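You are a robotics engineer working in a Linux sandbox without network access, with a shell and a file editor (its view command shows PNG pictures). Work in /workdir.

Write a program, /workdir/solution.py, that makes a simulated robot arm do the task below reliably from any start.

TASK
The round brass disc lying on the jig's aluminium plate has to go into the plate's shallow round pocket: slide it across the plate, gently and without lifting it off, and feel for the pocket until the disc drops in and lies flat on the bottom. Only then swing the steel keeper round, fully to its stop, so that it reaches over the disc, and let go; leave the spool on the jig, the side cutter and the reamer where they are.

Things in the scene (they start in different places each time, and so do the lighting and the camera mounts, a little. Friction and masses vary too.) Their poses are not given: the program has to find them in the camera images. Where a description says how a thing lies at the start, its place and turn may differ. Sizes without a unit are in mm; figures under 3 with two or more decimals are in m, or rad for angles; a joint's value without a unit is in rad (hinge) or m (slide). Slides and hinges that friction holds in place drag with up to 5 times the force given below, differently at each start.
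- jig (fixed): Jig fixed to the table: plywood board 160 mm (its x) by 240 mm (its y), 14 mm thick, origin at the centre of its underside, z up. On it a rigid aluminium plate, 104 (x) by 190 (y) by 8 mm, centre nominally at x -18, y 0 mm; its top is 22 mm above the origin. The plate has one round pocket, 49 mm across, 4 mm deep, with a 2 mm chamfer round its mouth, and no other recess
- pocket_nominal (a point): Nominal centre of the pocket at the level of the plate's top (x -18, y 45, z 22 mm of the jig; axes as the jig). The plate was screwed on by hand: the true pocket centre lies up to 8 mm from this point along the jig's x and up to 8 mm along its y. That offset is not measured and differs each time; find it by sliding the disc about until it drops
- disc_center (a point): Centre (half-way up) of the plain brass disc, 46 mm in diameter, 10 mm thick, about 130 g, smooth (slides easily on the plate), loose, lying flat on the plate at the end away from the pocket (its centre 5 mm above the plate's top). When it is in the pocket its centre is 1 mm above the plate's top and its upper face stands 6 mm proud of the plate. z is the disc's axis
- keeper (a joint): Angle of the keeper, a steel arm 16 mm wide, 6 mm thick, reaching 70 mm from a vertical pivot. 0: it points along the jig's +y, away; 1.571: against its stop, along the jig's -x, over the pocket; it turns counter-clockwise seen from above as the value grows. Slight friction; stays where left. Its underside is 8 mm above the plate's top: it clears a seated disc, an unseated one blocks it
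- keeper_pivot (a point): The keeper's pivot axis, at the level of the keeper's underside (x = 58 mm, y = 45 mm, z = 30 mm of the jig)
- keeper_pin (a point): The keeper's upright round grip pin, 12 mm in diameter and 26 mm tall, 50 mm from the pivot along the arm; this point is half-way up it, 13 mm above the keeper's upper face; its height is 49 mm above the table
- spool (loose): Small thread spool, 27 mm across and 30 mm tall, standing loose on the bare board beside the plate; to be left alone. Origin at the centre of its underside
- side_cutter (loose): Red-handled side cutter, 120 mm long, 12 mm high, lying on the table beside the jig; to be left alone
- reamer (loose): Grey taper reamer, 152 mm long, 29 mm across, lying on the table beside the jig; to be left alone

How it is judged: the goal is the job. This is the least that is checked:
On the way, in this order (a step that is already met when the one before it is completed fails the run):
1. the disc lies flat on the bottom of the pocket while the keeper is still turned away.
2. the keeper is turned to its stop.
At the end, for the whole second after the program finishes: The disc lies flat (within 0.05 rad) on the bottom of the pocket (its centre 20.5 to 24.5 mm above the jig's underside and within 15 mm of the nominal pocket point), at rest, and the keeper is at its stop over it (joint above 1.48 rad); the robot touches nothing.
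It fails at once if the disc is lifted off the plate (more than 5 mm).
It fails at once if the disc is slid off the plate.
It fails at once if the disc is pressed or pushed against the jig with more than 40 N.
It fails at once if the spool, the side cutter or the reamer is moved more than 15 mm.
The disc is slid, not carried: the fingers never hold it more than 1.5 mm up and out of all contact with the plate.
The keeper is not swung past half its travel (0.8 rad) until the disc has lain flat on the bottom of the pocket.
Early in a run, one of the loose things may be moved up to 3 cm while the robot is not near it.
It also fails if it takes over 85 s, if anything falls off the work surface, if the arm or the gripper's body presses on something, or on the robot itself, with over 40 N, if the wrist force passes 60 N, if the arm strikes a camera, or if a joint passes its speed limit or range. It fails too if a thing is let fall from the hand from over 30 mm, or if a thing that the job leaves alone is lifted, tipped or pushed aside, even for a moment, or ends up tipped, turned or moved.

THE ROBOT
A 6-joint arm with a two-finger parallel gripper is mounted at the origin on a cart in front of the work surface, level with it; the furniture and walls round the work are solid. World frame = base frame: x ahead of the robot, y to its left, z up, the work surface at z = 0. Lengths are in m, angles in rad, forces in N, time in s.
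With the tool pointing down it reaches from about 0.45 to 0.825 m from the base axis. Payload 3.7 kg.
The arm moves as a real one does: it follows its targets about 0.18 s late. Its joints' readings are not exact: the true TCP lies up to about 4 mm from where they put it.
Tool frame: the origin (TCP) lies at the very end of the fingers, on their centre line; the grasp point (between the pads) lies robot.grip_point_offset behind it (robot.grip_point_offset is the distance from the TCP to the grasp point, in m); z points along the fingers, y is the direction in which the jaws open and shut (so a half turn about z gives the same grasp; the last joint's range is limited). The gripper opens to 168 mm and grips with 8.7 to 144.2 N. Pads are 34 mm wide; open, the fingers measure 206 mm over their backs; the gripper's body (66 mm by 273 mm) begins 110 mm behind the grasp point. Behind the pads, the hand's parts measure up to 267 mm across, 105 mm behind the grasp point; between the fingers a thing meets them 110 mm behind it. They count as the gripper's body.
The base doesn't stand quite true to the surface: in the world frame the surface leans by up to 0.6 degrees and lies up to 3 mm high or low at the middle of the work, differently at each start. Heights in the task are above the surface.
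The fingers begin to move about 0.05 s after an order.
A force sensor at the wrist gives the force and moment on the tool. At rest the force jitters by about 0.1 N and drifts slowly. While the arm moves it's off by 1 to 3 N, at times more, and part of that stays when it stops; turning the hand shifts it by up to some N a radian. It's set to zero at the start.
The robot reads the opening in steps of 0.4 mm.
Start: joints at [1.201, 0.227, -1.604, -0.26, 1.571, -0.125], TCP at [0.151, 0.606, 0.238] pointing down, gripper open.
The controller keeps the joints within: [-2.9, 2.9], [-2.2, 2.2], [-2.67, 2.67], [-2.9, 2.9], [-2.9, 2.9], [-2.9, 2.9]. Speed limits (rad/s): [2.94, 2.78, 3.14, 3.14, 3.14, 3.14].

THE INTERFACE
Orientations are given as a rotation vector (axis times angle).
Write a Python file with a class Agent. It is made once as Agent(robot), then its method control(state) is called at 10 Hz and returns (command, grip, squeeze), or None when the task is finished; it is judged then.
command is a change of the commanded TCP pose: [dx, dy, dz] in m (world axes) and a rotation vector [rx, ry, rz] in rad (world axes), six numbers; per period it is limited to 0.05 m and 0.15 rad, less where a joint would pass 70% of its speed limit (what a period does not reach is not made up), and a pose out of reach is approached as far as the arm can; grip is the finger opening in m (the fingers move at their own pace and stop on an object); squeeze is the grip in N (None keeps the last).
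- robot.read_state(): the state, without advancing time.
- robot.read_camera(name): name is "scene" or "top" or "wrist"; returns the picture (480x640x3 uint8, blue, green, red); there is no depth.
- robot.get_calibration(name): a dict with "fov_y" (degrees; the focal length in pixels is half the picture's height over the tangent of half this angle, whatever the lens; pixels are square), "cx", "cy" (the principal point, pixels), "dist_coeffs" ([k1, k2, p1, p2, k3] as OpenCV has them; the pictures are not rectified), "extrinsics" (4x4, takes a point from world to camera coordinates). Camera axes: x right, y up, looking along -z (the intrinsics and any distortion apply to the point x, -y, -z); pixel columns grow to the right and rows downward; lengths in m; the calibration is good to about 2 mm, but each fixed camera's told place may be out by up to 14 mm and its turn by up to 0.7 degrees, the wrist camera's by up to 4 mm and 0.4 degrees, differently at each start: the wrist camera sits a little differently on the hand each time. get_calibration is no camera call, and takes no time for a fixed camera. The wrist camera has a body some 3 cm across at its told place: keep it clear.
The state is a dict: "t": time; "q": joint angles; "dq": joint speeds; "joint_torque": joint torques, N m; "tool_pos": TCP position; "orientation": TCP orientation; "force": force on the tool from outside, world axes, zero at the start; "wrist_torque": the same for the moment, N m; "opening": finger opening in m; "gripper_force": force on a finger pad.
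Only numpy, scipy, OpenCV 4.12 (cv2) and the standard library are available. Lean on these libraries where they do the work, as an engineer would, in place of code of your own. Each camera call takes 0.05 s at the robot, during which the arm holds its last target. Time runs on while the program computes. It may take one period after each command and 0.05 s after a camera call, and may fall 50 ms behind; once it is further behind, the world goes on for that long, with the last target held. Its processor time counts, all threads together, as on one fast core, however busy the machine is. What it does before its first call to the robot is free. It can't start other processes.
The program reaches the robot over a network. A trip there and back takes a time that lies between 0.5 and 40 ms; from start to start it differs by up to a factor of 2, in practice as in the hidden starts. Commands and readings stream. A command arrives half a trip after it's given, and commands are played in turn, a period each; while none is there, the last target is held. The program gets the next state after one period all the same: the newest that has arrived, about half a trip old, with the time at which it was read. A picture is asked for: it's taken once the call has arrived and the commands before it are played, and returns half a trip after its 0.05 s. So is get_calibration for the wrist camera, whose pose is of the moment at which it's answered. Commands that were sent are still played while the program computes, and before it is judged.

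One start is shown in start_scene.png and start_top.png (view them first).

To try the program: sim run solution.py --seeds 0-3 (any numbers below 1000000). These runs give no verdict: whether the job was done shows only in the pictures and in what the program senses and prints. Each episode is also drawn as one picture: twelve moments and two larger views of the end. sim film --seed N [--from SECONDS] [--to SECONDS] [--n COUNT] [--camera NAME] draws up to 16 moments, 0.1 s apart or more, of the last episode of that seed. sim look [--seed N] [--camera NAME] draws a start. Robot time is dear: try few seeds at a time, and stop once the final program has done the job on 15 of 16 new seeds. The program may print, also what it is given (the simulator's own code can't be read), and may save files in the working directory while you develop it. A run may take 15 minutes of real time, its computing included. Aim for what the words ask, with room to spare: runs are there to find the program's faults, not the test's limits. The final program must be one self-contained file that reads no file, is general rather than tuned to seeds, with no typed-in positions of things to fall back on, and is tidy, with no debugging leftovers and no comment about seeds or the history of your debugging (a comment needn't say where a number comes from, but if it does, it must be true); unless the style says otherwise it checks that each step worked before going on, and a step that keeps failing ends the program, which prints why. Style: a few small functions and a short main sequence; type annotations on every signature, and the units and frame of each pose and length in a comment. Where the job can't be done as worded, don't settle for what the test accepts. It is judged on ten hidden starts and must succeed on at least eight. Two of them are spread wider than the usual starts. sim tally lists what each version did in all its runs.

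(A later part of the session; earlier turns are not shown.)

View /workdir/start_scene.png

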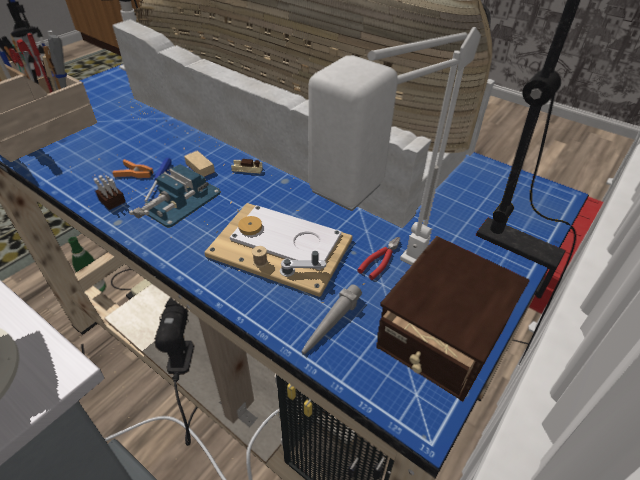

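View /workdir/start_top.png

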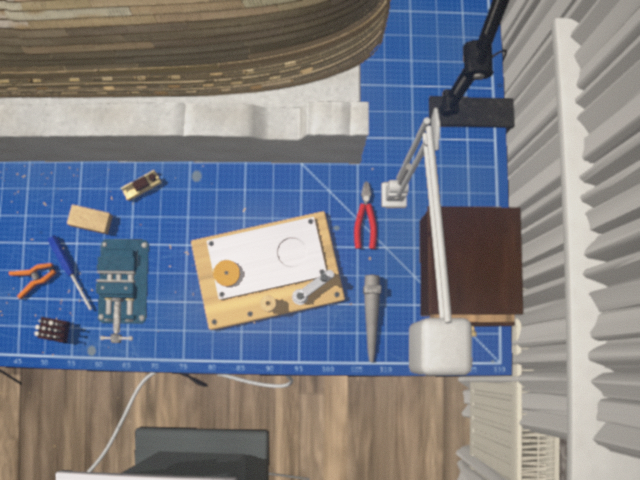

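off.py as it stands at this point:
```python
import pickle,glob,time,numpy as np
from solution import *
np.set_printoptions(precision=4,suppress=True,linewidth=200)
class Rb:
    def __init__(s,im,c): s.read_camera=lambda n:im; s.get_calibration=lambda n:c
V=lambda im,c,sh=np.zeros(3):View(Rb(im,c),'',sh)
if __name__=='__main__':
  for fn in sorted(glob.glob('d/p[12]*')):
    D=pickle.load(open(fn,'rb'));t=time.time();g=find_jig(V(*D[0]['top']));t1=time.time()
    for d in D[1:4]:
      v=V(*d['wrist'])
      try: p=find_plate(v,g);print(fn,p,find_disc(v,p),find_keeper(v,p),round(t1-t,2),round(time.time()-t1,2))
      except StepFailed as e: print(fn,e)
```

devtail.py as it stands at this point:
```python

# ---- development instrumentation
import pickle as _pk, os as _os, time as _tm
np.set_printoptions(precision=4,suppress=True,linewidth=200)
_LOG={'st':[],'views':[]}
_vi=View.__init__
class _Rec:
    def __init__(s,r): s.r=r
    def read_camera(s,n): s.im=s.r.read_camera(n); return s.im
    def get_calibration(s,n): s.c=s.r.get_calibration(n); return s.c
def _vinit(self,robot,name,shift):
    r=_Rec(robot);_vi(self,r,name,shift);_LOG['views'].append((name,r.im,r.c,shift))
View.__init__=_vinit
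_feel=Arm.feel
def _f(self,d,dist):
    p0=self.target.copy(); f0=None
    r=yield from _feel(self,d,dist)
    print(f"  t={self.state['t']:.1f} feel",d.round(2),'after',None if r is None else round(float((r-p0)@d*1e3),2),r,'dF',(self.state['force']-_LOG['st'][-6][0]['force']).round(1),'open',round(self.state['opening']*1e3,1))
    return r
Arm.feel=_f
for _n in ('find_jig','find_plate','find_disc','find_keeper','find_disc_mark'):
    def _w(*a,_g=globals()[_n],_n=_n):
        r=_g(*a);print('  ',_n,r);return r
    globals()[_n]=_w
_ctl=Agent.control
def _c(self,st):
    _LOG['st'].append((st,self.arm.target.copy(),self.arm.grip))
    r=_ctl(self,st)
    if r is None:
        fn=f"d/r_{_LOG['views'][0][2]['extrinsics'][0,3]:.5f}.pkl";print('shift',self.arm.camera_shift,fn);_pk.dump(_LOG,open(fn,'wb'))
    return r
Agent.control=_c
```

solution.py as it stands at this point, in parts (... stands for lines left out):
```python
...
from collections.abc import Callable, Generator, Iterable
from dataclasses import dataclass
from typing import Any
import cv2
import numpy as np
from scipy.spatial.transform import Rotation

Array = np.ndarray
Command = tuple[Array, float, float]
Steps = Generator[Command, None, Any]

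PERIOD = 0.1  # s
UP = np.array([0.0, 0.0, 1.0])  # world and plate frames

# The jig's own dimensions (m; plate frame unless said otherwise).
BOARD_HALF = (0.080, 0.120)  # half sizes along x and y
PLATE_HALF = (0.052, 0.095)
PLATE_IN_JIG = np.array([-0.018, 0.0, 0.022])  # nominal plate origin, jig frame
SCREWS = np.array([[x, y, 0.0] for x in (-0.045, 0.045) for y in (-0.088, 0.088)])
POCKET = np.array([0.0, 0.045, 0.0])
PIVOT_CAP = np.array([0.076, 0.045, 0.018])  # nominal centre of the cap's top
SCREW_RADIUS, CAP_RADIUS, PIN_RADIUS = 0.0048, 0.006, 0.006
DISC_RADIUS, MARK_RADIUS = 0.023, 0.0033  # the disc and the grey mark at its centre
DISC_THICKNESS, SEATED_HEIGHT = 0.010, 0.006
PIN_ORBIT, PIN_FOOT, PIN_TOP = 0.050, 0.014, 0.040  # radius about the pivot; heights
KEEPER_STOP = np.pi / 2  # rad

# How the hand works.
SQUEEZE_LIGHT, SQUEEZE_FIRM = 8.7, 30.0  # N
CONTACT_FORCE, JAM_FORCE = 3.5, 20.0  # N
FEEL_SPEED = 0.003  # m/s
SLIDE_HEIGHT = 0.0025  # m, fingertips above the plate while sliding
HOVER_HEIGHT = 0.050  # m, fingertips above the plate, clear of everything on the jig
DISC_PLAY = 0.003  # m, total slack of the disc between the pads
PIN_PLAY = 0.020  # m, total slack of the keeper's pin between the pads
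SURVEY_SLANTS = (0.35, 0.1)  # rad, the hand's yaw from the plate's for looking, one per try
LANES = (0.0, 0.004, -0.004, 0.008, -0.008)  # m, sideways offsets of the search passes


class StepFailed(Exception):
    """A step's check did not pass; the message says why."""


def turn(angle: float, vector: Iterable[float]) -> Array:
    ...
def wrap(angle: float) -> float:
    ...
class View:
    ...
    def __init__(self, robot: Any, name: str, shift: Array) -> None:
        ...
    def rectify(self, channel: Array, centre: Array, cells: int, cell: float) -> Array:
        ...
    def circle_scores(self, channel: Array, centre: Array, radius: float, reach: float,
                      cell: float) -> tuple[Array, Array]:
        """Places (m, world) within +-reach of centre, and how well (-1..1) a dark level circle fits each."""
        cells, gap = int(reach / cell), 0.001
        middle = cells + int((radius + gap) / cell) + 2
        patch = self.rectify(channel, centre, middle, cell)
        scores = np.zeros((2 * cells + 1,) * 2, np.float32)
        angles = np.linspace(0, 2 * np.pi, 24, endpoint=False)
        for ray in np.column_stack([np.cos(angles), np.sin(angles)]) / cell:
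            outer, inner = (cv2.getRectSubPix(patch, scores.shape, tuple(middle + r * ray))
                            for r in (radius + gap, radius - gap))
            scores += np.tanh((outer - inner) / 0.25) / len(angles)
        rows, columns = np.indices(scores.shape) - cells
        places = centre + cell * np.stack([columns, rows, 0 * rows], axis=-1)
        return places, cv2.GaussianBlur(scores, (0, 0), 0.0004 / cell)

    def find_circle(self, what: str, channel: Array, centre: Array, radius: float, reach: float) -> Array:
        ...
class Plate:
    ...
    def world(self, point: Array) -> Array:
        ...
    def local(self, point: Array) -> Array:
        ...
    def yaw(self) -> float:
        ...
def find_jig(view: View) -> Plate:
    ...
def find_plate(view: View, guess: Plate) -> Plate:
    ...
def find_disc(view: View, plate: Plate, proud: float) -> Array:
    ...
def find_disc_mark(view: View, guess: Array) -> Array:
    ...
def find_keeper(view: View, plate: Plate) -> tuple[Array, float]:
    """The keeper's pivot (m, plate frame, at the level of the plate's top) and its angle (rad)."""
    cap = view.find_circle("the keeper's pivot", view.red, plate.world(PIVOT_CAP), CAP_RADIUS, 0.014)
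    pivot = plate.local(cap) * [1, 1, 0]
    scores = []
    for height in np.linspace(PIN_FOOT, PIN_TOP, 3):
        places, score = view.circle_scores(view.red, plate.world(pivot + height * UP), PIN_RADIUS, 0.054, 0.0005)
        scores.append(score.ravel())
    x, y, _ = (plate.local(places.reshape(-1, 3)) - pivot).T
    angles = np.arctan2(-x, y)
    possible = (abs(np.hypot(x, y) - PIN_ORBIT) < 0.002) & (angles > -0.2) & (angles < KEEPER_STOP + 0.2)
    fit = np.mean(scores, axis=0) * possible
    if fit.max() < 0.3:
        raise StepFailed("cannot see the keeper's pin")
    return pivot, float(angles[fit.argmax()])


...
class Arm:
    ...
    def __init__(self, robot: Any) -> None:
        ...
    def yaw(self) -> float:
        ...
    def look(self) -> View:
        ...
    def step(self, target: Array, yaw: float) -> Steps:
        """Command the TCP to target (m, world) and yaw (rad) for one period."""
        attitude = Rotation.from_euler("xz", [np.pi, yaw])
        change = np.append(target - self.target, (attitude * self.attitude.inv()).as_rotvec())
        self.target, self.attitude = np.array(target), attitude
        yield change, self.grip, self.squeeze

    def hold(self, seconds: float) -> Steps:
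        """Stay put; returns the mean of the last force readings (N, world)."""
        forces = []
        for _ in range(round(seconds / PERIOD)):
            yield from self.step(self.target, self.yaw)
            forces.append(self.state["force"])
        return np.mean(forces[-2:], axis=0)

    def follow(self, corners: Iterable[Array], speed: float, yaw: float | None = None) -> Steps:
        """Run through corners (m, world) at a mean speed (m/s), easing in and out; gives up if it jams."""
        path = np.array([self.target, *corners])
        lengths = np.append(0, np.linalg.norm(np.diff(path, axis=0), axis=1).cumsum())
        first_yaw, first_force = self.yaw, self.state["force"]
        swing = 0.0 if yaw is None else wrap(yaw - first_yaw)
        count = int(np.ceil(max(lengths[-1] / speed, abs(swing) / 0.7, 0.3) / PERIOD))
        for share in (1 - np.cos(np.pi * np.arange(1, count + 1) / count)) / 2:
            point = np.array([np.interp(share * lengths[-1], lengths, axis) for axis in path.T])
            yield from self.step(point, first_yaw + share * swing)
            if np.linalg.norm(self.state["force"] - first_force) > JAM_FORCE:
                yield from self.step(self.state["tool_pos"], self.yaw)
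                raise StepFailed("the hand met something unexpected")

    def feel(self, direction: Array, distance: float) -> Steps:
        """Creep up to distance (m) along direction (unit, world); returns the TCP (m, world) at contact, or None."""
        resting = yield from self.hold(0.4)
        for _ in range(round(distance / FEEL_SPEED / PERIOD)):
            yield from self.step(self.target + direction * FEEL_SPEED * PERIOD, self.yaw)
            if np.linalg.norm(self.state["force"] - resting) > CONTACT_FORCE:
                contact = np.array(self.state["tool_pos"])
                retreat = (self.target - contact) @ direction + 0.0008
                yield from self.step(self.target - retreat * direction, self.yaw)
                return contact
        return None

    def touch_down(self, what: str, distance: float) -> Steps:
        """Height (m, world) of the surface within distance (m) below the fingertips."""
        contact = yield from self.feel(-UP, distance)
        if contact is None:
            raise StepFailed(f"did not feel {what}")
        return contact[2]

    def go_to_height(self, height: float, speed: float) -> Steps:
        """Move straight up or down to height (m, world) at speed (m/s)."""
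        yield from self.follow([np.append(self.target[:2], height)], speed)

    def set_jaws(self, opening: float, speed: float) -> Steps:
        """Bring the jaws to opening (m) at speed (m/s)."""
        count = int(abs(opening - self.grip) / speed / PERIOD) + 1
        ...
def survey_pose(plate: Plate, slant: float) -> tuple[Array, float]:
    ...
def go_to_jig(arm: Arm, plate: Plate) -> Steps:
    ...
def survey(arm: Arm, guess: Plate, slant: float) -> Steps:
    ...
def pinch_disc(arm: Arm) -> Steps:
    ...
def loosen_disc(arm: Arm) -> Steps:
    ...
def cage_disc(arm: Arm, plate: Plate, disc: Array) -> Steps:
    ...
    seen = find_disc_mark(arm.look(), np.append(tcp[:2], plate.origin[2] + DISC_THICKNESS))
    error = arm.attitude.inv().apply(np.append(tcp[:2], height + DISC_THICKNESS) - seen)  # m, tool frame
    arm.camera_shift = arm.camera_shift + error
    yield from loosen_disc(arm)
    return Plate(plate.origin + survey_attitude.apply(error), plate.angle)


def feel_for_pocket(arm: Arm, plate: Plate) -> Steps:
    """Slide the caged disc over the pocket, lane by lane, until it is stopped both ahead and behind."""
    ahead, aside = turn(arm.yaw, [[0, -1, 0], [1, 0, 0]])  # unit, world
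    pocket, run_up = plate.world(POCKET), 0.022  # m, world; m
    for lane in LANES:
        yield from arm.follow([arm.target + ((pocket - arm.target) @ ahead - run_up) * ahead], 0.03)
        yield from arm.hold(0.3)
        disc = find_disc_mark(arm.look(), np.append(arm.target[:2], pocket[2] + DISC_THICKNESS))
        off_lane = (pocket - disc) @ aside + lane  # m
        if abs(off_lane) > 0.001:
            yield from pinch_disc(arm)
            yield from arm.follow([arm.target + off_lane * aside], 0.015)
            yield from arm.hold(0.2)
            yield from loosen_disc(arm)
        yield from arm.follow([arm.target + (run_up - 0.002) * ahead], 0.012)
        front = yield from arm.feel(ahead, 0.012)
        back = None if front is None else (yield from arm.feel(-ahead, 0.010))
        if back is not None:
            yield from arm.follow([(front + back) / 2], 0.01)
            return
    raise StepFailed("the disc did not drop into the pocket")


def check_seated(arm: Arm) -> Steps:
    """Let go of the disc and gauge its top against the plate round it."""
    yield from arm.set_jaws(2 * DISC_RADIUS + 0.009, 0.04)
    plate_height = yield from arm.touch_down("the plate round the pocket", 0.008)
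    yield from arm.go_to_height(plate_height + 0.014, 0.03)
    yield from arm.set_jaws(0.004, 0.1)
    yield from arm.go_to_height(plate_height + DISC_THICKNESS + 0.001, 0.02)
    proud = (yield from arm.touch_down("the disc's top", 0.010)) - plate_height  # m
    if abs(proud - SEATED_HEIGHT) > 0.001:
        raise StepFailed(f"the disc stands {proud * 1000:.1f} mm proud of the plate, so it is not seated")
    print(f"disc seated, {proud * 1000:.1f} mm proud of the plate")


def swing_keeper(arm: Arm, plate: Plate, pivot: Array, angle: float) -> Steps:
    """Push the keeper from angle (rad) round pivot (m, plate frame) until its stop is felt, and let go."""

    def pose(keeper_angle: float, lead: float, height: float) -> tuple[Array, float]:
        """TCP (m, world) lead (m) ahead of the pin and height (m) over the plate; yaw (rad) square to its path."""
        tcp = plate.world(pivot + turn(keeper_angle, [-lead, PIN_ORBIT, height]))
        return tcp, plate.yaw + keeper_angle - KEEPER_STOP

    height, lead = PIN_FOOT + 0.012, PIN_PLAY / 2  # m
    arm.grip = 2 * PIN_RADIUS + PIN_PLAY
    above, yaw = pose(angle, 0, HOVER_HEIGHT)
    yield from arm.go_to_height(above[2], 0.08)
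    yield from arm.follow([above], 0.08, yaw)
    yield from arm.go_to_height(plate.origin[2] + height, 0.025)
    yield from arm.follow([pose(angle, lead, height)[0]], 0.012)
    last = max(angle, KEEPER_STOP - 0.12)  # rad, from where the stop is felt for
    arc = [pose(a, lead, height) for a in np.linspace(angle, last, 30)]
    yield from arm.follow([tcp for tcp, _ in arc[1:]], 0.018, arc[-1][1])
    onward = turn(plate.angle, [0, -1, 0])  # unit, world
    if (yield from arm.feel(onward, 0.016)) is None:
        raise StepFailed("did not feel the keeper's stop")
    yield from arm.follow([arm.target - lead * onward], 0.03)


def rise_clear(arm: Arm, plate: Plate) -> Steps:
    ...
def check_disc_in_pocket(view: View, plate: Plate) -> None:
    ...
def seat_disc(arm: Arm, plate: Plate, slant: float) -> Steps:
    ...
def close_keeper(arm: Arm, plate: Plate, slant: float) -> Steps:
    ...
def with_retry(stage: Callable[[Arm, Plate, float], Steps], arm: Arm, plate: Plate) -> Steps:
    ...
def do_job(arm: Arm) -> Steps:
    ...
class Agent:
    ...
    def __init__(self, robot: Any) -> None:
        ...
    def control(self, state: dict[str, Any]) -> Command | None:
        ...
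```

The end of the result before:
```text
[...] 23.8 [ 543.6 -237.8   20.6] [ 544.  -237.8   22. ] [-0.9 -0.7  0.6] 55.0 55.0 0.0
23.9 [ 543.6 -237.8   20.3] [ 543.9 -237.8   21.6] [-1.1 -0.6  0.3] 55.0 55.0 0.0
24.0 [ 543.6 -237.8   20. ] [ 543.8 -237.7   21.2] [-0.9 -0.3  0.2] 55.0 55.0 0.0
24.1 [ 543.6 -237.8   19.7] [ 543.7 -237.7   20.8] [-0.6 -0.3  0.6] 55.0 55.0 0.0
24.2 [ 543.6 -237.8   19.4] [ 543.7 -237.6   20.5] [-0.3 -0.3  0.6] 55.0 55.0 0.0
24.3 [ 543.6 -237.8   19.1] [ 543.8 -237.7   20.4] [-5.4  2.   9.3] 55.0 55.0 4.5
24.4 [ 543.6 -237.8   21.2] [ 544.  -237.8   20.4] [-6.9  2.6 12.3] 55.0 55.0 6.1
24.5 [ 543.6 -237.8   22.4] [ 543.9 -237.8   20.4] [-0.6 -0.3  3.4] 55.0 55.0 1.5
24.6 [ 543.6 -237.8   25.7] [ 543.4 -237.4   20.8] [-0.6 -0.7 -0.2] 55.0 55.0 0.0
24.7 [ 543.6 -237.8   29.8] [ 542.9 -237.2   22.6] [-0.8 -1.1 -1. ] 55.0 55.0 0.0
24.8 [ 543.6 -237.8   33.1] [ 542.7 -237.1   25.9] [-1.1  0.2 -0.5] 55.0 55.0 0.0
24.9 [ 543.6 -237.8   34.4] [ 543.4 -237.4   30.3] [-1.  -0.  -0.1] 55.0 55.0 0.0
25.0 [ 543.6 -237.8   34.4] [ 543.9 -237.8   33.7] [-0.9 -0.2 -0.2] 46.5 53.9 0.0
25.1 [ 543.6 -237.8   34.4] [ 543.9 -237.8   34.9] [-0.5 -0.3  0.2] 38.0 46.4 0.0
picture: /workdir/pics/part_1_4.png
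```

```bash
cd /workdir; python3 - <<'E'
s=open('solution.py').read()
def rep(a,b):
    global s
    assert s.count(a)==1,a
    s=s.replace(a,b)
def between(a,b,new):
    global s
    s=s[:s.index(a)]+new+s[s.index(b):]
rep("CONTACT_FORCE, JAM_FORCE = 3.5, 20.0  # N\n","""TOUCH_FORCE, STOP_FORCE = 2.5, 5.0  # N, taken as a contact; as the keeper's stop
SNAG_FORCE, JAM_FORCE = 6.0, 15.0  # N, at which a slide of the disc, or any other move, is given up
WRIST_DOUBT = 2.5  # N, allowance for the wrist sensor's error in motion
""")
rep("SLIDE_HEIGHT = 0.0025  # m, fingertips above the plate while sliding\n","""SLIDE_HEIGHT, SKIM_HEIGHT = 0.0028, 0.0015  # m, fingertips above the plate: on the way; at the pocket
RUN_UP = 0.022  # m before the pocket's centre, where the disc still lies flat
""")
between("    def hold(self","    def touch_down",'''    def hold(self, seconds: float) -> Steps:
        """Stay put for seconds."""
        for _ in range(round(seconds / PERIOD)):
            yield from self.step(self.target, self.yaw)

    def load_since(self, before: dict[str, Any]) -> float:
        """Contact force (N) gained since the state before; the pad sensor shows half of a one-sided push."""
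        on_pads = 2 * (self.state["gripper_force"] - before["gripper_force"])
        return max(on_pads, np.linalg.norm(self.state["force"] - before["force"]) - WRIST_DOUBT)

    def follow(self, corners: Iterable[Array], speed: float, yaw: float | None = None,
               limit: float = JAM_FORCE) -> Steps:
        """Ease through corners (m, world) at a mean speed (m/s) and to yaw (rad); gives up at limit (N)."""
        path = np.array([self.target, *corners])
        lengths = np.append(0, np.linalg.norm(np.diff(path, axis=0), axis=1).cumsum())
        first_yaw, before = self.yaw, self.state
        swing = 0.0 if yaw is None else wrap(yaw - first_yaw)
        count = int(np.ceil(max(lengths[-1] / speed, abs(swing) / 0.7, 0.3) / PERIOD))
        for share in (1 - np.cos(np.pi * np.arange(1, count + 1) / count)) / 2:
            point = np.array([np.interp(share * lengths[-1], lengths, axis) for axis in path.T])
            yield from self.step(point, first_yaw + share * swing)
            if self.load_since(before) > limit:
                yield from self.step(self.state["tool_pos"], self.yaw)
                raise StepFailed("the hand met something unexpected")

    def feel(self, direction: Array, distance: float, force: float = TOUCH_FORCE) -> Steps:
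        """Creep up to distance (m) along direction (unit, world) until force (N) is met, then ease off.

        Returns the TCP (m, world) at the contact, or None if there was none.
        """
        yield from self.hold(0.3)
        before = self.state
        for _ in range(round(distance / FEEL_SPEED / PERIOD)):
            yield from self.step(self.target + direction * FEEL_SPEED * PERIOD, self.yaw)
            if self.load_since(before) > force:
                contact = np.array(self.state["tool_pos"])
                retreat = (self.target - contact) @ direction + 0.0015
                yield from self.step(self.target - retreat * direction, self.yaw)
                yield from self.hold(0.3)
                return contact
        return None

''')
between("def feel_for_pocket","def check_seated",'''def slide_to(arm: Arm, point: Array, beyond: float, speed: float) -> Steps:
    """Slide the disc along the jaws' axis at speed (m/s) until the TCP is beyond (m) past point (m, world)."""
    ahead = turn(arm.yaw, AHEAD)
    yield from arm.follow([arm.target + ((point - arm.target) @ ahead + beyond) * ahead], speed, limit=SNAG_FORCE)


def line_up(arm: Arm, pocket: Array, lane: float) -> Steps:
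    """Shift the disc sideways on the plate, if need be, to lane (m) beside the line through pocket (m, world)."""
    aside = turn(arm.yaw, ASIDE)
    disc = find_disc_mark(arm.look(), np.append(arm.target[:2], pocket[2] + DISC_THICKNESS))
    off_lane = (pocket - disc) @ aside + lane  # m
    if abs(off_lane) > 0.001:
        yield from pinch_disc(arm)
        yield from arm.follow([arm.target + off_lane * aside], 0.012, limit=SNAG_FORCE)
        yield from arm.hold(0.3)
        yield from loosen_disc(arm)


def feel_walls(arm: Arm) -> Steps:
    """Whether the disc is stopped both ahead and behind; if it is, the hand ends midway."""
    ahead = turn(arm.yaw, AHEAD)
    front = yield from arm.feel(ahead, 0.012)
    back = None if front is None else (yield from arm.feel(-ahead, 0.010))
    if back is not None:
        yield from arm.follow([(front + back) / 2], 0.01)
    return back is not None


def feel_for_pocket(arm: Arm, plate: Plate) -> Steps:
    """Slide the caged disc over the pocket, lane by lane, until it has dropped between the walls."""
    pocket = plate.world(POCKET)
    already_there = np.linalg.norm((pocket - arm.target)[:2]) < RUN_UP / 2
    if not already_there:
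        yield from slide_to(arm, pocket, -RUN_UP, 0.03)
    height = yield from arm.touch_down("the plate near the pocket", 0.007)
    yield from arm.go_to_height(height + SKIM_HEIGHT, 0.01)
    if already_there and (yield from feel_walls(arm)):
        return
    for lane in LANES:
        yield from slide_to(arm, pocket, -RUN_UP, 0.014)
        yield from line_up(arm, pocket, lane)
        yield from slide_to(arm, pocket, -0.002, 0.012)
        if (yield from feel_walls(arm)):
            return
    raise StepFailed("the disc did not drop into the pocket")


''')
rep('''# world and plate frames
''','''# world and plate frames
AHEAD, ASIDE = (0, -1, 0), (1, 0, 0)  # world at zero yaw: the way the trailing pad pushes, and across it
''')
rep('''    onward = turn(plate.angle, [0, -1, 0])  # unit, world
    if (yield from arm.feel(onward, 0.016)) is None:''','''    onward = turn(plate.angle, [0, -1, 0])  # unit, world
    if (yield from arm.feel(onward, 0.016, STOP_FORCE)) is None:''')
rep('''    aside = turn(arm.yaw, ASIDE)
''','''    aside = turn(arm.yaw, ASIDE)
    yield from arm.hold(0.2)
''')
open('solution.py','w').write(s)
t=open('devtail.py').read()
t=t[:t.index("def _f(")]+'''def _f(self,d,dist,*a):
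    p0=self.target.copy(); n=len(_LOG['st'])
    r=yield from _feel(self,d,dist,*a)
    S=[x[0] for x in _LOG['st'][n:]]
    print(f"  t={self.state['t']:.1f} feel",d.round(2),'after',None if r is None else round(float((r-p0)@d*1e3),2),r,'peak',round(max(np.linalg.norm(x['force']-S[2]['force']) for x in S),1),'pad',round(S[3]['gripper_force'],1),round(max(x['gripper_force'] for x in S),1),round(S[-1]['gripper_force'],1))
    return r
'''+t[t.index("Arm.feel=_f"):]
open('devtail.py','w').write(t)
E
cat solution.py devtail.py > dev.py; sim run dev.py --seeds 2,4,7,8 | grep -vE 'find_jig|drawn|printed'
```

```text
seed 2: ran (50.36 s, 0.25 s of it while the program computed)
  peaks (forces smoothed over 0.04 s; joint_speed as a share of its limit): {'wrist_N': 12.82, 'joint_speed': 0.3}
       find_plate Plate(origin=array([ 0.553 , -0.1939,  0.0192]), angle=np.float64(2.901073787507711))
       find_disc [ 0.0018 -0.0503  0.    ]
      t=10.1 feel [-0. -0. -1.] after 4.13 [ 0.5634 -0.1445  0.0211] peak 14.0 pad 0.0 5.9 0.0
       find_disc_mark [ 0.561  -0.146   0.0292]
      t=16.7 feel [-0. -0. -1.] after 3.33 [ 0.5478 -0.2136  0.0205] peak 11.0 pad 0.2 4.7 0.0
       find_disc_mark [ 0.5478 -0.2123  0.0311]
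      t=23.4 feel [-0.22 -0.98  0.  ] after 4.54 [ 0.5435 -0.238   0.0225] peak 3.7 pad 0.1 2.1 0.0
      t=25.9 feel [ 0.22  0.98 -0.  ] after 4.84 [ 0.5449 -0.2318  0.0226] peak 4.0 pad 0.0 1.9 0.1
      t=28.5 feel [-0. -0. -1.] after 2.13 [ 0.5447 -0.2349  0.0204] peak 13.6 pad 0.0 5.7 0.0
      t=33.0 feel [-0. -0. -1.] after 5.35 [ 0.5444 -0.2348  0.0261] peak 8.6 pad 0.0 4.1 0.0
    disc seated, 5.7 mm proud of the plate
       find_plate Plate(origin=array([ 0.5548, -0.1917,  0.0213]), angle=np.float64(2.9001180950153085))
       find_disc [-0.0009  0.0427  0.    ]
       find_keeper (array([0.0757, 0.042 , 0.    ]), 0.27271439200475295)
      t=46.8 feel [0.24 0.97 0.  ] after 6.81 [ 0.5231 -0.2162  0.0479] peak 9.5 pad 1.3 4.1 0.2
       find_plate Plate(origin=array([ 0.5548, -0.1917,  0.0213]), angle=np.float64(2.9001179288097316))
       find_keeper (array([0.0757, 0.0418, 0.    ]), 1.5549473366038693)
    keeper at its stop, seen at 1.55 rad
    shift [ 0.0018 -0.002  -0.0019] d/r_-0.25437.pkl
seed 4: ran (48.12 s, 0.24 s of it while the program computed)
  peaks (forces smoothed over 0.04 s; joint_speed as a share of its limit): {'wrist_N': 15.38, 'joint_speed': 0.29}
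       find_plate Plate(origin=array([ 0.5166, -0.1854,  0.0201]), angle=np.float64(2.8982876669927435))
       find_disc [ 0.0034 -0.0631  0.    ]
      t=9.9 feel [-0. -0. -1.] after 2.93 [ 0.5287 -0.1229  0.0232] peak 11.7 pad 0.0 5.0 0.0
       find_disc_mark [ 0.529  -0.1241  0.0301]
      t=16.9 feel [-0. -0. -1.] after 2.5 [ 0.5109 -0.2063  0.0235] peak 15.8 pad 0.3 6.6 0.0
       find_disc_mark [ 0.5107 -0.2051  0.0332]
      t=22.4 feel [-0.21 -0.98  0.  ] after 5.21 [ 0.5053 -0.2313  0.0258] peak 3.7 pad 0.0 1.8 0.0
      t=24.8 feel [ 0.21  0.98 -0.  ] after 4.7 [ 0.5066 -0.2253  0.026 ] peak 4.2 pad 0.0 2.2 0.6
      t=27.5 feel [-0. -0. -1.] after 2.28 [ 0.5063 -0.2279  0.0236] peak 16.9 pad 0.0 7.0 0.0
      t=32.0 feel [-0. -0. -1.] after 5.09 [ 0.5061 -0.2279  0.0295] peak 8.5 pad 0.0 3.8 0.0
    disc seated, 5.9 mm proud of the plate
       find_plate Plate(origin=array([ 0.5159, -0.1844,  0.0235]), angle=np.float64(2.8991168939355076))
       find_disc [-0.0009  0.0427  0.    ]
       find_keeper (array([0.076 , 0.0399, 0.    ]), 0.5150855796349079)
      t=44.6 feel [0.24 0.97 0.  ] after 6.31 [ 0.4843 -0.2071  0.0505] peak 9.3 pad 1.3 4.4 0.6
       find_plate Plate(origin=array([ 0.5158, -0.1843,  0.0231]), angle=np.float64(2.899405854119942))
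       find_keeper (array([0.0762, 0.0401, 0.    ]), 1.5582248238288525)
    keeper at its stop, seen at 1.56 rad
    shift [-0.0006 -0.0011 -0.0031] d/r_-0.25958.pkl
seed 7: ran (48.98 s, 0.19 s of it while the program computed)
  peaks (forces smoothed over 0.04 s; joint_speed as a share of its limit): {'wrist_N': 15.86, 'joint_speed': 0.29}
       find_plate Plate(origin=array([ 0.4831, -0.1667,  0.0223]), angle=np.float64(2.9866843059792316))
       find_disc [-0.002  -0.0425  0.    ]
      t=10.3 feel [-0. -0. -1.] after 5.1 [ 0.4918 -0.1246  0.0232] peak 14.6 pad 0.0 6.2 0.0
       find_disc_mark [ 0.4912 -0.125   0.0323]
      t=16.9 feel [-0. -0. -1.] after 3.5 [ 0.4804 -0.1885  0.0225] peak 18.5 pad 0.2 7.6 0.0
       find_disc_mark [ 0.4808 -0.1873  0.0332]
      t=22.4 feel [-0.18 -0.98  0.  ] after 5.1 [ 0.476  -0.2136  0.0249] peak 4.0 pad 0.1 2.0 0.0
      t=24.7 feel [ 0.18  0.98 -0.  ] after 4.54 [ 0.477  -0.2077  0.0251] peak 4.1 pad 0.0 2.0 0.4
      t=27.5 feel [-0. -0. -1.] after 2.59 [ 0.4768 -0.2103  0.0224] peak 14.9 pad 0.0 6.6 0.0
      t=32.1 feel [-0. -0. -1.] after 5.35 [ 0.4767 -0.2103  0.0281] peak 8.7 pad 0.0 4.0 0.0
    disc seated, 5.6 mm proud of the plate
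       find_plate Plate(origin=array([ 0.484 , -0.166 ,  0.0237]), angle=np.float64(2.98748916413149))
       find_disc [-0.0006  0.0429  0.    ]
       find_keeper (array([0.0787, 0.0456, 0.    ]), 0.23724472134674468)
      t=45.5 feel [0.15 0.99 0.  ] after 5.81 [ 0.451  -0.1971  0.0508] peak 9.2 pad 1.4 4.0 0.9
       find_plate Plate(origin=array([ 0.484 , -0.1658,  0.0242]), angle=np.float64(2.9882926706082755))
       find_keeper (array([0.0786, 0.0454, 0.    ]), 1.5606198716057202)
    keeper at its stop, seen at 1.56 rad
    shift [ 0.0005 -0.0005 -0.0009] d/r_-0.29197.pkl
seed 8: ran (48.5 s, 0.23 s of it while the program computed)
  peaks (forces smoothed over 0.04 s; joint_speed as a share of its limit): {'wrist_N': 20.8, 'joint_speed': 0.3}
       find_plate Plate(origin=array([ 0.4792, -0.168 ,  0.0209]), angle=np.float64(-2.9664028411123025))
       find_disc [ 0.013  -0.0532  0.    ]
      t=11.0 feel [-0. -0. -1.] after 6.37 [ 0.4574 -0.1175  0.0205] peak 14.6 pad 0.0 6.4 0.0
       find_disc_mark [ 0.4565 -0.1176  0.0309]
      t=17.6 feel [-0. -0. -1.] after 2.84 [ 0.4808 -0.191   0.0205] peak 15.9 pad 0.2 7.0 0.0
       find_disc_mark [ 0.4802 -0.1901  0.0305]
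      t=22.9 feel [ 0.3  -0.95  0.  ] after 4.93 [ 0.4882 -0.215   0.0224] peak 5.1 pad 0.1 2.1 0.0
      t=25.4 feel [-0.3   0.95 -0.  ] after 4.83 [ 0.4864 -0.2089  0.0228] peak 4.9 pad 0.0 2.4 0.4
      t=28.0 feel [-0. -0. -1.] after 2.13 [ 0.4879 -0.2117  0.0205] peak 21.8 pad 0.0 9.6 0.0
      t=32.4 feel [-0. -0. -1.] after 5.18 [ 0.4875 -0.2115  0.0263] peak 6.7 pad 0.0 3.3 0.0
    disc seated, 5.8 mm proud of the plate
       find_plate Plate(origin=array([ 0.4804, -0.1677,  0.0213]), angle=np.float64(-2.966233200904839))
       find_disc [-0.0003  0.0423  0.    ]
       find_keeper (array([0.0796, 0.049 , 0.    ]), 0.45571993478637557)
      t=45.0 feel [-0.17  0.98  0.  ] after 6.24 [ 0.4589 -0.211   0.048 ] peak 9.2 pad 0.7 4.1 0.1
       find_plate Plate(origin=array([ 0.4803, -0.1676,  0.021 ]), angle=np.float64(-2.965469067069207))
       find_keeper (array([0.0798, 0.0492, 0.    ]), 1.6279696918109379)
    keeper at its stop, seen at 1.63 rad
    shift [0.0008 0.0001 0.0004] d/r_-0.27267.pkl
4 run
```

```bash
cd /workdir; cat > kv.py <<'E'
from off import *
import sys
out=[]
for fn in sys.argv[1:]:
    L=pickle.load(open(fn,'rb'));g=find_jig(V(*L['views'][0][1:]));row=[]
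    for n,im,c,sh in L['views'][-2:]:
        v=V(im,c,sh);p=find_plate(v,g);pv,a=find_keeper(v,p)
        cen=p.world(pv+[-.025,.025,.014]);R=np.dstack([v.rectify(im[...,i].copy(),cen,225,.00025) for i in range(3)]).copy()
        for h in (.014,.04):
            q=p.world(pv+turn(a,[0,.05,h]));q=v.position+(q-v.position)*(cen[2]-v.position[2])/(q[2]-v.position[2])
            cv2.circle(R,tuple(((q-cen)[:2]/.00025+225).astype(int).tolist()),24,(0,0,255),1)
        cv2.putText(R,f'{a:.3f}',(5,20),0,.7,(0,0,255),2);row.append(R)
    out.append(np.vstack(row))
cv2.imwrite('m.png',np.hstack(out))
E
python3 kv.py d/r_-0.27267.pkl d/r_-0.29197.pkl d/r_-0.25958.pkl d/r_-0.25437.pkl
for e in 0.007 0.014; do (cat solution.py devtail.py; echo "POCKET=POCKET+[$e,0.002,0]
check_disc_in_pocket=lambda *a:None
def close_keeper(arm,plate,slant):
    yield from survey(arm,plate,slant)") > inj.py; sim run inj.py --seeds 7 | grep -vE 'find_jig|printed'; done
```

View /workdir/m.png

```text
seed 7: ran (53.38 s, 0.19 s of it while the program computed)
  peaks (forces smoothed over 0.04 s; joint_speed as a share of its limit): {'wrist_N': 24.94, 'joint_speed': 0.3}
       find_plate Plate(origin=array([ 0.4831, -0.1667,  0.0223]), angle=np.float64(2.9866843059792316))
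       find_disc [-0.002  -0.0425  0.    ]
      t=10.3 feel [-0. -0. -1.] after 5.1 [ 0.4918 -0.1246  0.0232] peak 14.0 pad 0.0 5.9 0.0
       find_disc_mark [ 0.4912 -0.1248  0.0323]
      t=17.0 feel [-0. -0. -1.] after 3.53 [ 0.4749 -0.1899  0.0225] peak 15.8 pad 0.2 6.6 0.0
       find_disc_mark [ 0.4752 -0.1889  0.0332]
      t=20.8 feel [-0.25 -0.97  0.  ] after -0.06 [ 0.4698 -0.2096  0.0249] peak 4.2 pad 0.3 2.3 0.0
      t=22.2 feel [ 0.25  0.97 -0.  ] after 1.79 [ 0.4706 -0.2064  0.025 ] peak 3.6 pad 0.0 1.9 0.3
      t=25.0 feel [-0. -0. -1.] after 2.56 [ 0.4705 -0.2076  0.0224] peak 16.6 pad 0.0 6.9 0.0
      t=28.2 feel [-0. -0. -1.] after 1.16 [ 0.4704 -0.2076  0.0322] peak 4.7 pad 0.0 2.2 0.0
    seat_disc: the disc stands 9.8 mm proud of the plate, so it is not seated
       find_plate Plate(origin=array([ 0.4837, -0.1656,  0.0237]), angle=np.float64(2.987945257465163))
       find_disc [0.0027 0.0434 0.    ]
      t=36.5 feel [-0. -0. -1.] after 7.18 [ 0.4745 -0.2077  0.0225] peak 13.2 pad 0.0 5.8 0.0
       find_disc_mark [ 0.4741 -0.2084  0.0337]
      t=40.7 feel [-0. -0. -1.] after 2.95 [ 0.4746 -0.2077  0.0224] peak 26.6 pad 0.9 11.5 0.7
      t=43.3 feel [-0.22 -0.97  0.  ] after 3.25 [ 0.4738 -0.2113  0.0248] peak 5.6 pad 0.4 2.4 0.0
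      t=44.9 feel [ 0.22  0.97 -0.  ] after 2.41 [ 0.4747 -0.2075  0.0249] peak 3.7 pad 0.0 1.9 0.3
      t=47.7 feel [-0. -0. -1.] after 2.42 [ 0.4746 -0.2091  0.0224] peak 22.2 pad 0.0 9.3 0.0
      t=50.9 feel [-0. -0. -1.] after 1.01 [ 0.4746 -0.2091  0.0324] peak 4.2 pad 0.0 2.1 0.0
    seat_disc: the disc stands 10.0 mm proud of the plate, so it is not seated
    giving up: seat_disc keeps failing
    shift [ 0.0007 -0.0004  0.0003] d/r_-0.29197.pkl
seed 7 drawn, picture: /workdir/pics/film_20_7.png
1 run
seed 7: ran (71.83 s, 0.19 s of it while the program computed)
  peaks (forces smoothed over 0.04 s; joint_speed as a share of its limit): {'wrist_N': 20.1, 'joint_speed': 0.34}
       find_plate Plate(origin=array([ 0.4831, -0.1667,  0.0223]), angle=np.float64(2.9866843059792316))
       find_disc [-0.002  -0.0425  0.    ]
      t=10.3 feel [-0. -0. -1.] after 5.1 [ 0.4918 -0.1246  0.0232] peak 13.4 pad 0.0 5.7 0.0
       find_disc_mark [ 0.4912 -0.1248  0.0323]
      t=17.0 feel [-0. -0. -1.] after 3.54 [ 0.4696 -0.1892  0.0225] peak 15.2 pad 0.3 6.5 0.0
       find_disc_mark [ 0.47   -0.1883  0.0332]
      t=23.9 feel [-0.33 -0.95  0.  ] after None None peak 0.9 pad 0.2 0.2 0.2
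       find_disc_mark [ 0.4674 -0.1897  0.0332]
      t=34.2 feel [-0.33 -0.95  0.  ] after None None peak 0.9 pad 0.3 0.3 0.3
    seat_disc: the hand met something unexpected
       find_plate Plate(origin=array([ 0.4837, -0.1656,  0.0237]), angle=np.float64(2.987945257465163))
       find_disc [0.0044 0.0385 0.    ]
      t=44.1 feel [-0. -0. -1.] after 7.16 [ 0.4737 -0.2026  0.0225] peak 15.3 pad 0.0 6.4 0.0
       find_disc_mark [ 0.4731 -0.2032  0.0337]
      t=48.8 feel [-0. -0. -1.] after 2.82 [ 0.4777 -0.1907  0.0225] peak 20.8 pad 0.3 9.2 0.1
       find_disc_mark [ 0.4774 -0.1913  0.0325]
      t=57.4 feel [-0.31 -0.95  0.  ] after None None peak 1.0 pad 0.2 0.3 0.2
       find_disc_mark [ 0.4675 -0.1887  0.0325]
      t=67.8 feel [-0.31 -0.95  0.  ] after None None peak 1.1 pad 0.3 0.3 0.3
    seat_disc: the hand met something unexpected
    giving up: seat_disc keeps failing
    shift [ 0.0008 -0.0007  0.0003] d/r_-0.29197.pkl
seed 7 drawn, picture: /workdir/pics/film_21_7.png
1 run
```

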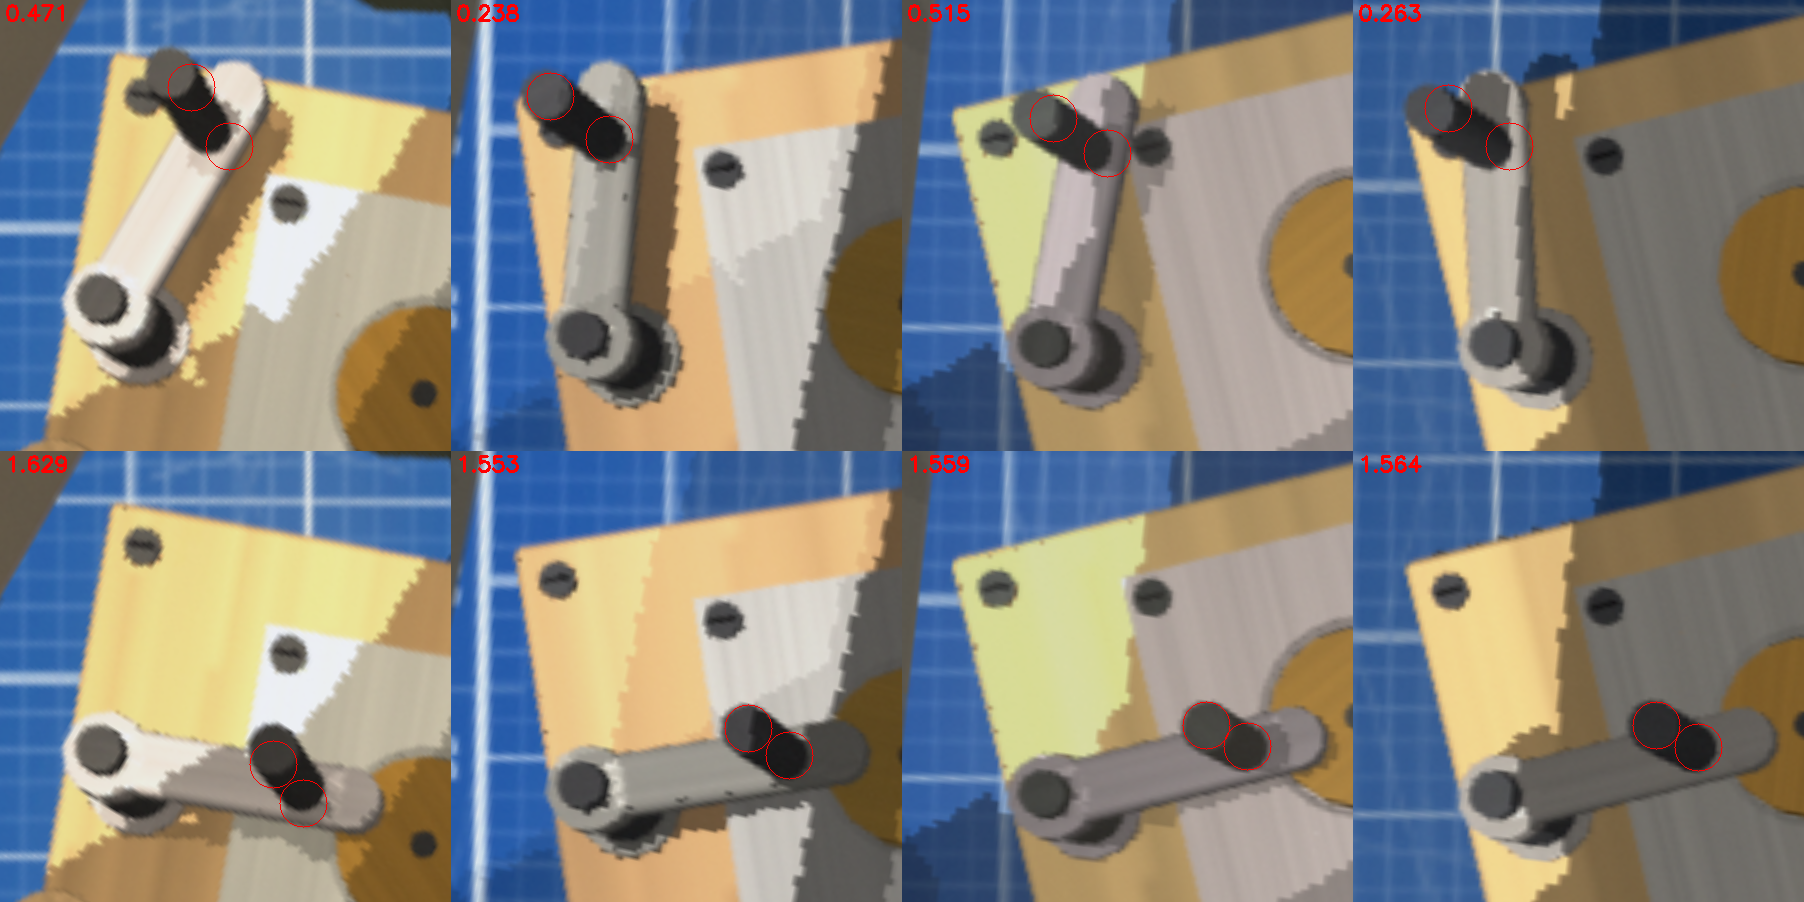

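```bash
cd /workdir; python3 - <<'E'
s=open('solution.py').read()
def rep(a,b):
    global s
    assert s.count(a)==1,a
    s=s.replace(a,b)
def between(a,b,new):
    global s
    s=s[:s.index(a)]+new+s[s.index(b):]
rep('''                      cell: float) -> tuple[Array, Array]:
        """Places (m, world) within +-reach of centre, and how well (-1..1) a dark level circle fits each."""
''','''                      cell: float, facing: Array | None = None) -> tuple[Array, Array]:
        """Places (m, world) within +-reach of centre, and how well (-1..1) a dark level circle fits each.

        Radius, reach and cell are in m. With facing (world), only that half of the outline counts.
        """
''')
rep('''        angles = np.linspace(0, 2 * np.pi, 24, endpoint=False)
''','''        angles = np.linspace(0, 2 * np.pi, 24, endpoint=False)
        if facing is not None:
            angles = np.arctan2(facing[1], facing[0]) + np.linspace(-np.pi / 2, np.pi / 2, 13)
''')
rep('''    scores = []
    for height in np.linspace(PIN_FOOT, PIN_TOP, 3):
        places, score = view.circle_scores(view.red, plate.world(pivot + height * UP), PIN_RADIUS, 0.054, 0.0005)
        scores.append(score.ravel())
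''','''    # The pin's outline is the near half of its foot and the far half of its top.
    to_camera = view.position - plate.world(pivot + turn(KEEPER_STOP / 2, [0, PIN_ORBIT, 0]))
    scores = []
    for height, facing in ((PIN_FOOT, to_camera), (PIN_TOP, -to_camera)):
        centre = plate.world(pivot + height * UP)
        places, score = view.circle_scores(view.red, centre, PIN_RADIUS, 0.054, 0.0005, facing)
        scores.append(score.ravel())
''')
rep("LANES = (0.0, 0.004, -0.004, 0.008, -0.008)","SEATED_TRAVEL = DISC_PLAY + 0.002  # m, least free travel of the hand round a seated disc\nLANES = (0.0, 0.008, -0.008)")
rep('''    """Whether the disc is stopped both ahead and behind; if it is, the hand ends midway."""''','''    """The hand's free travel (m) if the disc is stopped both ahead and behind, else None; ends midway."""''')
rep('''    if back is not None:
        yield from arm.follow([(front + back) / 2], 0.01)
    return back is not None
''','''    if back is None:
        return None
    yield from arm.follow([np.append((front + back)[:2] / 2, arm.target[2])], 0.01)
    return (front - back) @ ahead


def settle_disc(arm: Arm, travel: float) -> Steps:
    """Too little free travel (m) means the disc hangs on one side of the rim: ease it sideways until it drops."""
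    for side, distance in ((1, 0.006), (-1, 0.012)):  # distances in m
        if travel >= SEATED_TRAVEL:
            return
        yield from pinch_disc(arm)
        yield from arm.feel(side * turn(arm.yaw, ASIDE), distance)
        yield from loosen_disc(arm)
        start = arm.target
        travel = yield from feel_walls(arm)
        if travel is None:
            travel = 0.0
            yield from slide_to(arm, start, 0.0, 0.012)
''')
between("    if already_there and","def check_seated",'''    travel = (yield from feel_walls(arm)) if already_there else None
    for lane in LANES:
        if travel is None:
            yield from slide_to(arm, pocket, -RUN_UP, 0.014)
            yield from line_up(arm, pocket, lane)
            yield from slide_to(arm, pocket, -0.002, 0.012)
            travel = yield from feel_walls(arm)
    if travel is None:
        raise StepFailed("the disc did not drop into the pocket")
    yield from settle_disc(arm, travel)


''')
open('solution.py','w').write(s)
t=open('devtail.py').read()
t+='''
_fw=feel_walls
def feel_walls(arm):
    r=yield from _fw(arm); print('   travel',r); return r
'''
open('devtail.py','w').write(t)
E
python3 off.py; python3 kv.py d/r_-0.27267.pkl  d/r_-0.25958.pkl d/r_-0.25437.pkl d/r_313.344.pkl
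for e in 0.007 -0.007; do (cat solution.py devtail.py; echo "POCKET=POCKET+[$e,0.002,0]
def close_keeper(arm,plate,slant):
    yield from survey(arm,plate,slant)") > inj.py; sim run inj.py --seeds 7 | grep -vE 'find_|printed'; done
```

View /workdir/m.png

```text
seed 7: ran (40.89 s, 0.19 s of it while the program computed)
  peaks (forces smoothed over 0.04 s; joint_speed as a share of its limit): {'wrist_N': 15.04, 'joint_speed': 0.3}
      t=10.3 feel [-0. -0. -1.] after 5.1 [ 0.4918 -0.1246  0.0232] peak 14.0 pad 0.0 5.9 0.0
      t=17.0 feel [-0. -0. -1.] after 3.53 [ 0.4749 -0.1899  0.0225] peak 15.8 pad 0.2 6.6 0.0
      t=20.8 feel [-0.25 -0.97  0.  ] after -0.06 [ 0.4698 -0.2096  0.0249] peak 4.2 pad 0.3 2.3 0.0
      t=22.2 feel [ 0.25  0.97 -0.  ] after 1.79 [ 0.4706 -0.2064  0.025 ] peak 3.6 pad 0.0 1.9 0.3
       travel 0.003286592854204647
      t=25.3 feel [ 0.97 -0.25  0.  ] after None None peak 3.1 pad 8.7 8.7 8.7
      t=28.0 feel [-0.25 -0.97  0.  ] after 3.86 [ 0.475  -0.2133  0.0249] peak 3.7 pad 0.0 1.9 0.0
      t=30.3 feel [ 0.25  0.97 -0.  ] after 4.6 [ 0.4766 -0.2074  0.025 ] peak 4.0 pad 0.0 1.8 0.3
       travel 0.006095029737309295
      t=32.8 feel [-0. -0. -1.] after 1.53 [ 0.4764 -0.2101  0.0225] peak 15.9 pad 0.0 6.9 0.0
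      t=37.4 feel [-0. -0. -1.] after 5.41 [ 0.476  -0.2099  0.0281] peak 7.8 pad 0.0 3.6 0.0
    disc seated, 5.6 mm proud of the plate
    shift [ 0.0005 -0.0003 -0.0009] d/r_-0.29197.pkl
seed 7 drawn, picture: /workdir/pics/film_22_7.png
1 run
seed 7: ran (47.99 s, 0.29 s of it while the program computed)
  peaks (forces smoothed over 0.04 s; joint_speed as a share of its limit): {'wrist_N': 15.25, 'joint_speed': 0.27}
      t=10.4 feel [-0. -0. -1.] after 5.1 [ 0.4918 -0.1246  0.0232] peak 15.4 pad 0.0 6.5 0.0
      t=17.1 feel [-0. -0. -1.] after 3.52 [ 0.4853 -0.1914  0.0225] peak 18.4 pad 0.2 7.7 0.0
      t=21.2 feel [-0.1 -1.   0. ] after 1.01 [ 0.483  -0.2127  0.0248] peak 4.0 pad 0.2 2.1 0.0
      t=22.8 feel [ 0.1  1.  -0. ] after 2.23 [ 0.4835 -0.209   0.0251] peak 4.6 pad 0.0 2.3 0.7
       travel 0.003734429888180904
      t=25.0 feel [ 1.  -0.1  0. ] after 1.54 [ 0.4848 -0.2108  0.0249] peak 7.4 pad 8.7 8.8 8.7
      t=27.0 feel [-0.1 -1.   0. ] after 1.65 [ 0.4834 -0.2125  0.025 ] peak 3.3 pad 0.0 1.6 0.0
      t=28.5 feel [ 0.1  1.  -0. ] after 1.89 [ 0.4835 -0.2091  0.025 ] peak 3.6 pad 0.0 1.7 0.2
       travel 0.0033931081242248957
      t=32.5 feel [-1.   0.1 -0. ] after 6.14 [ 0.4774 -0.2099  0.0255] peak 5.6 pad 8.7 8.7 8.7
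      t=35.2 feel [-0.1 -1.   0. ] after 3.78 [ 0.4786 -0.2141  0.0249] peak 4.0 pad 0.0 2.0 0.0
      t=37.5 feel [ 0.1  1.  -0. ] after 4.54 [ 0.4793 -0.2081  0.0251] peak 3.7 pad 0.0 1.9 0.4
       travel 0.00603673859193077
      t=40.0 feel [-0. -0. -1.] after 1.55 [ 0.4795 -0.2109  0.0225] peak 16.6 pad 0.0 7.2 0.0
      t=44.6 feel [-0. -0. -1.] after 5.41 [ 0.4791 -0.2107  0.0281] peak 8.5 pad 0.0 3.6 0.0
    disc seated, 5.6 mm proud of the plate
    shift [ 0.0006 -0.0005 -0.0009] d/r_-0.29197.pkl
seed 7 drawn, picture: /workdir/pics/film_23_7.png
1 run
Traceback (most recent call last):
  File "/workdir/off.py", line 12, in <module>
    try: p=find_plate(v,g);print(fn,p,find_disc(v,p),find_keeper(v,p),round(t1-t,2),round(time.time()-t1,2))
                                      ~~~~~~~~~^^^^^
TypeError: find_disc() missing 1 required positional argument: 'proud'
```

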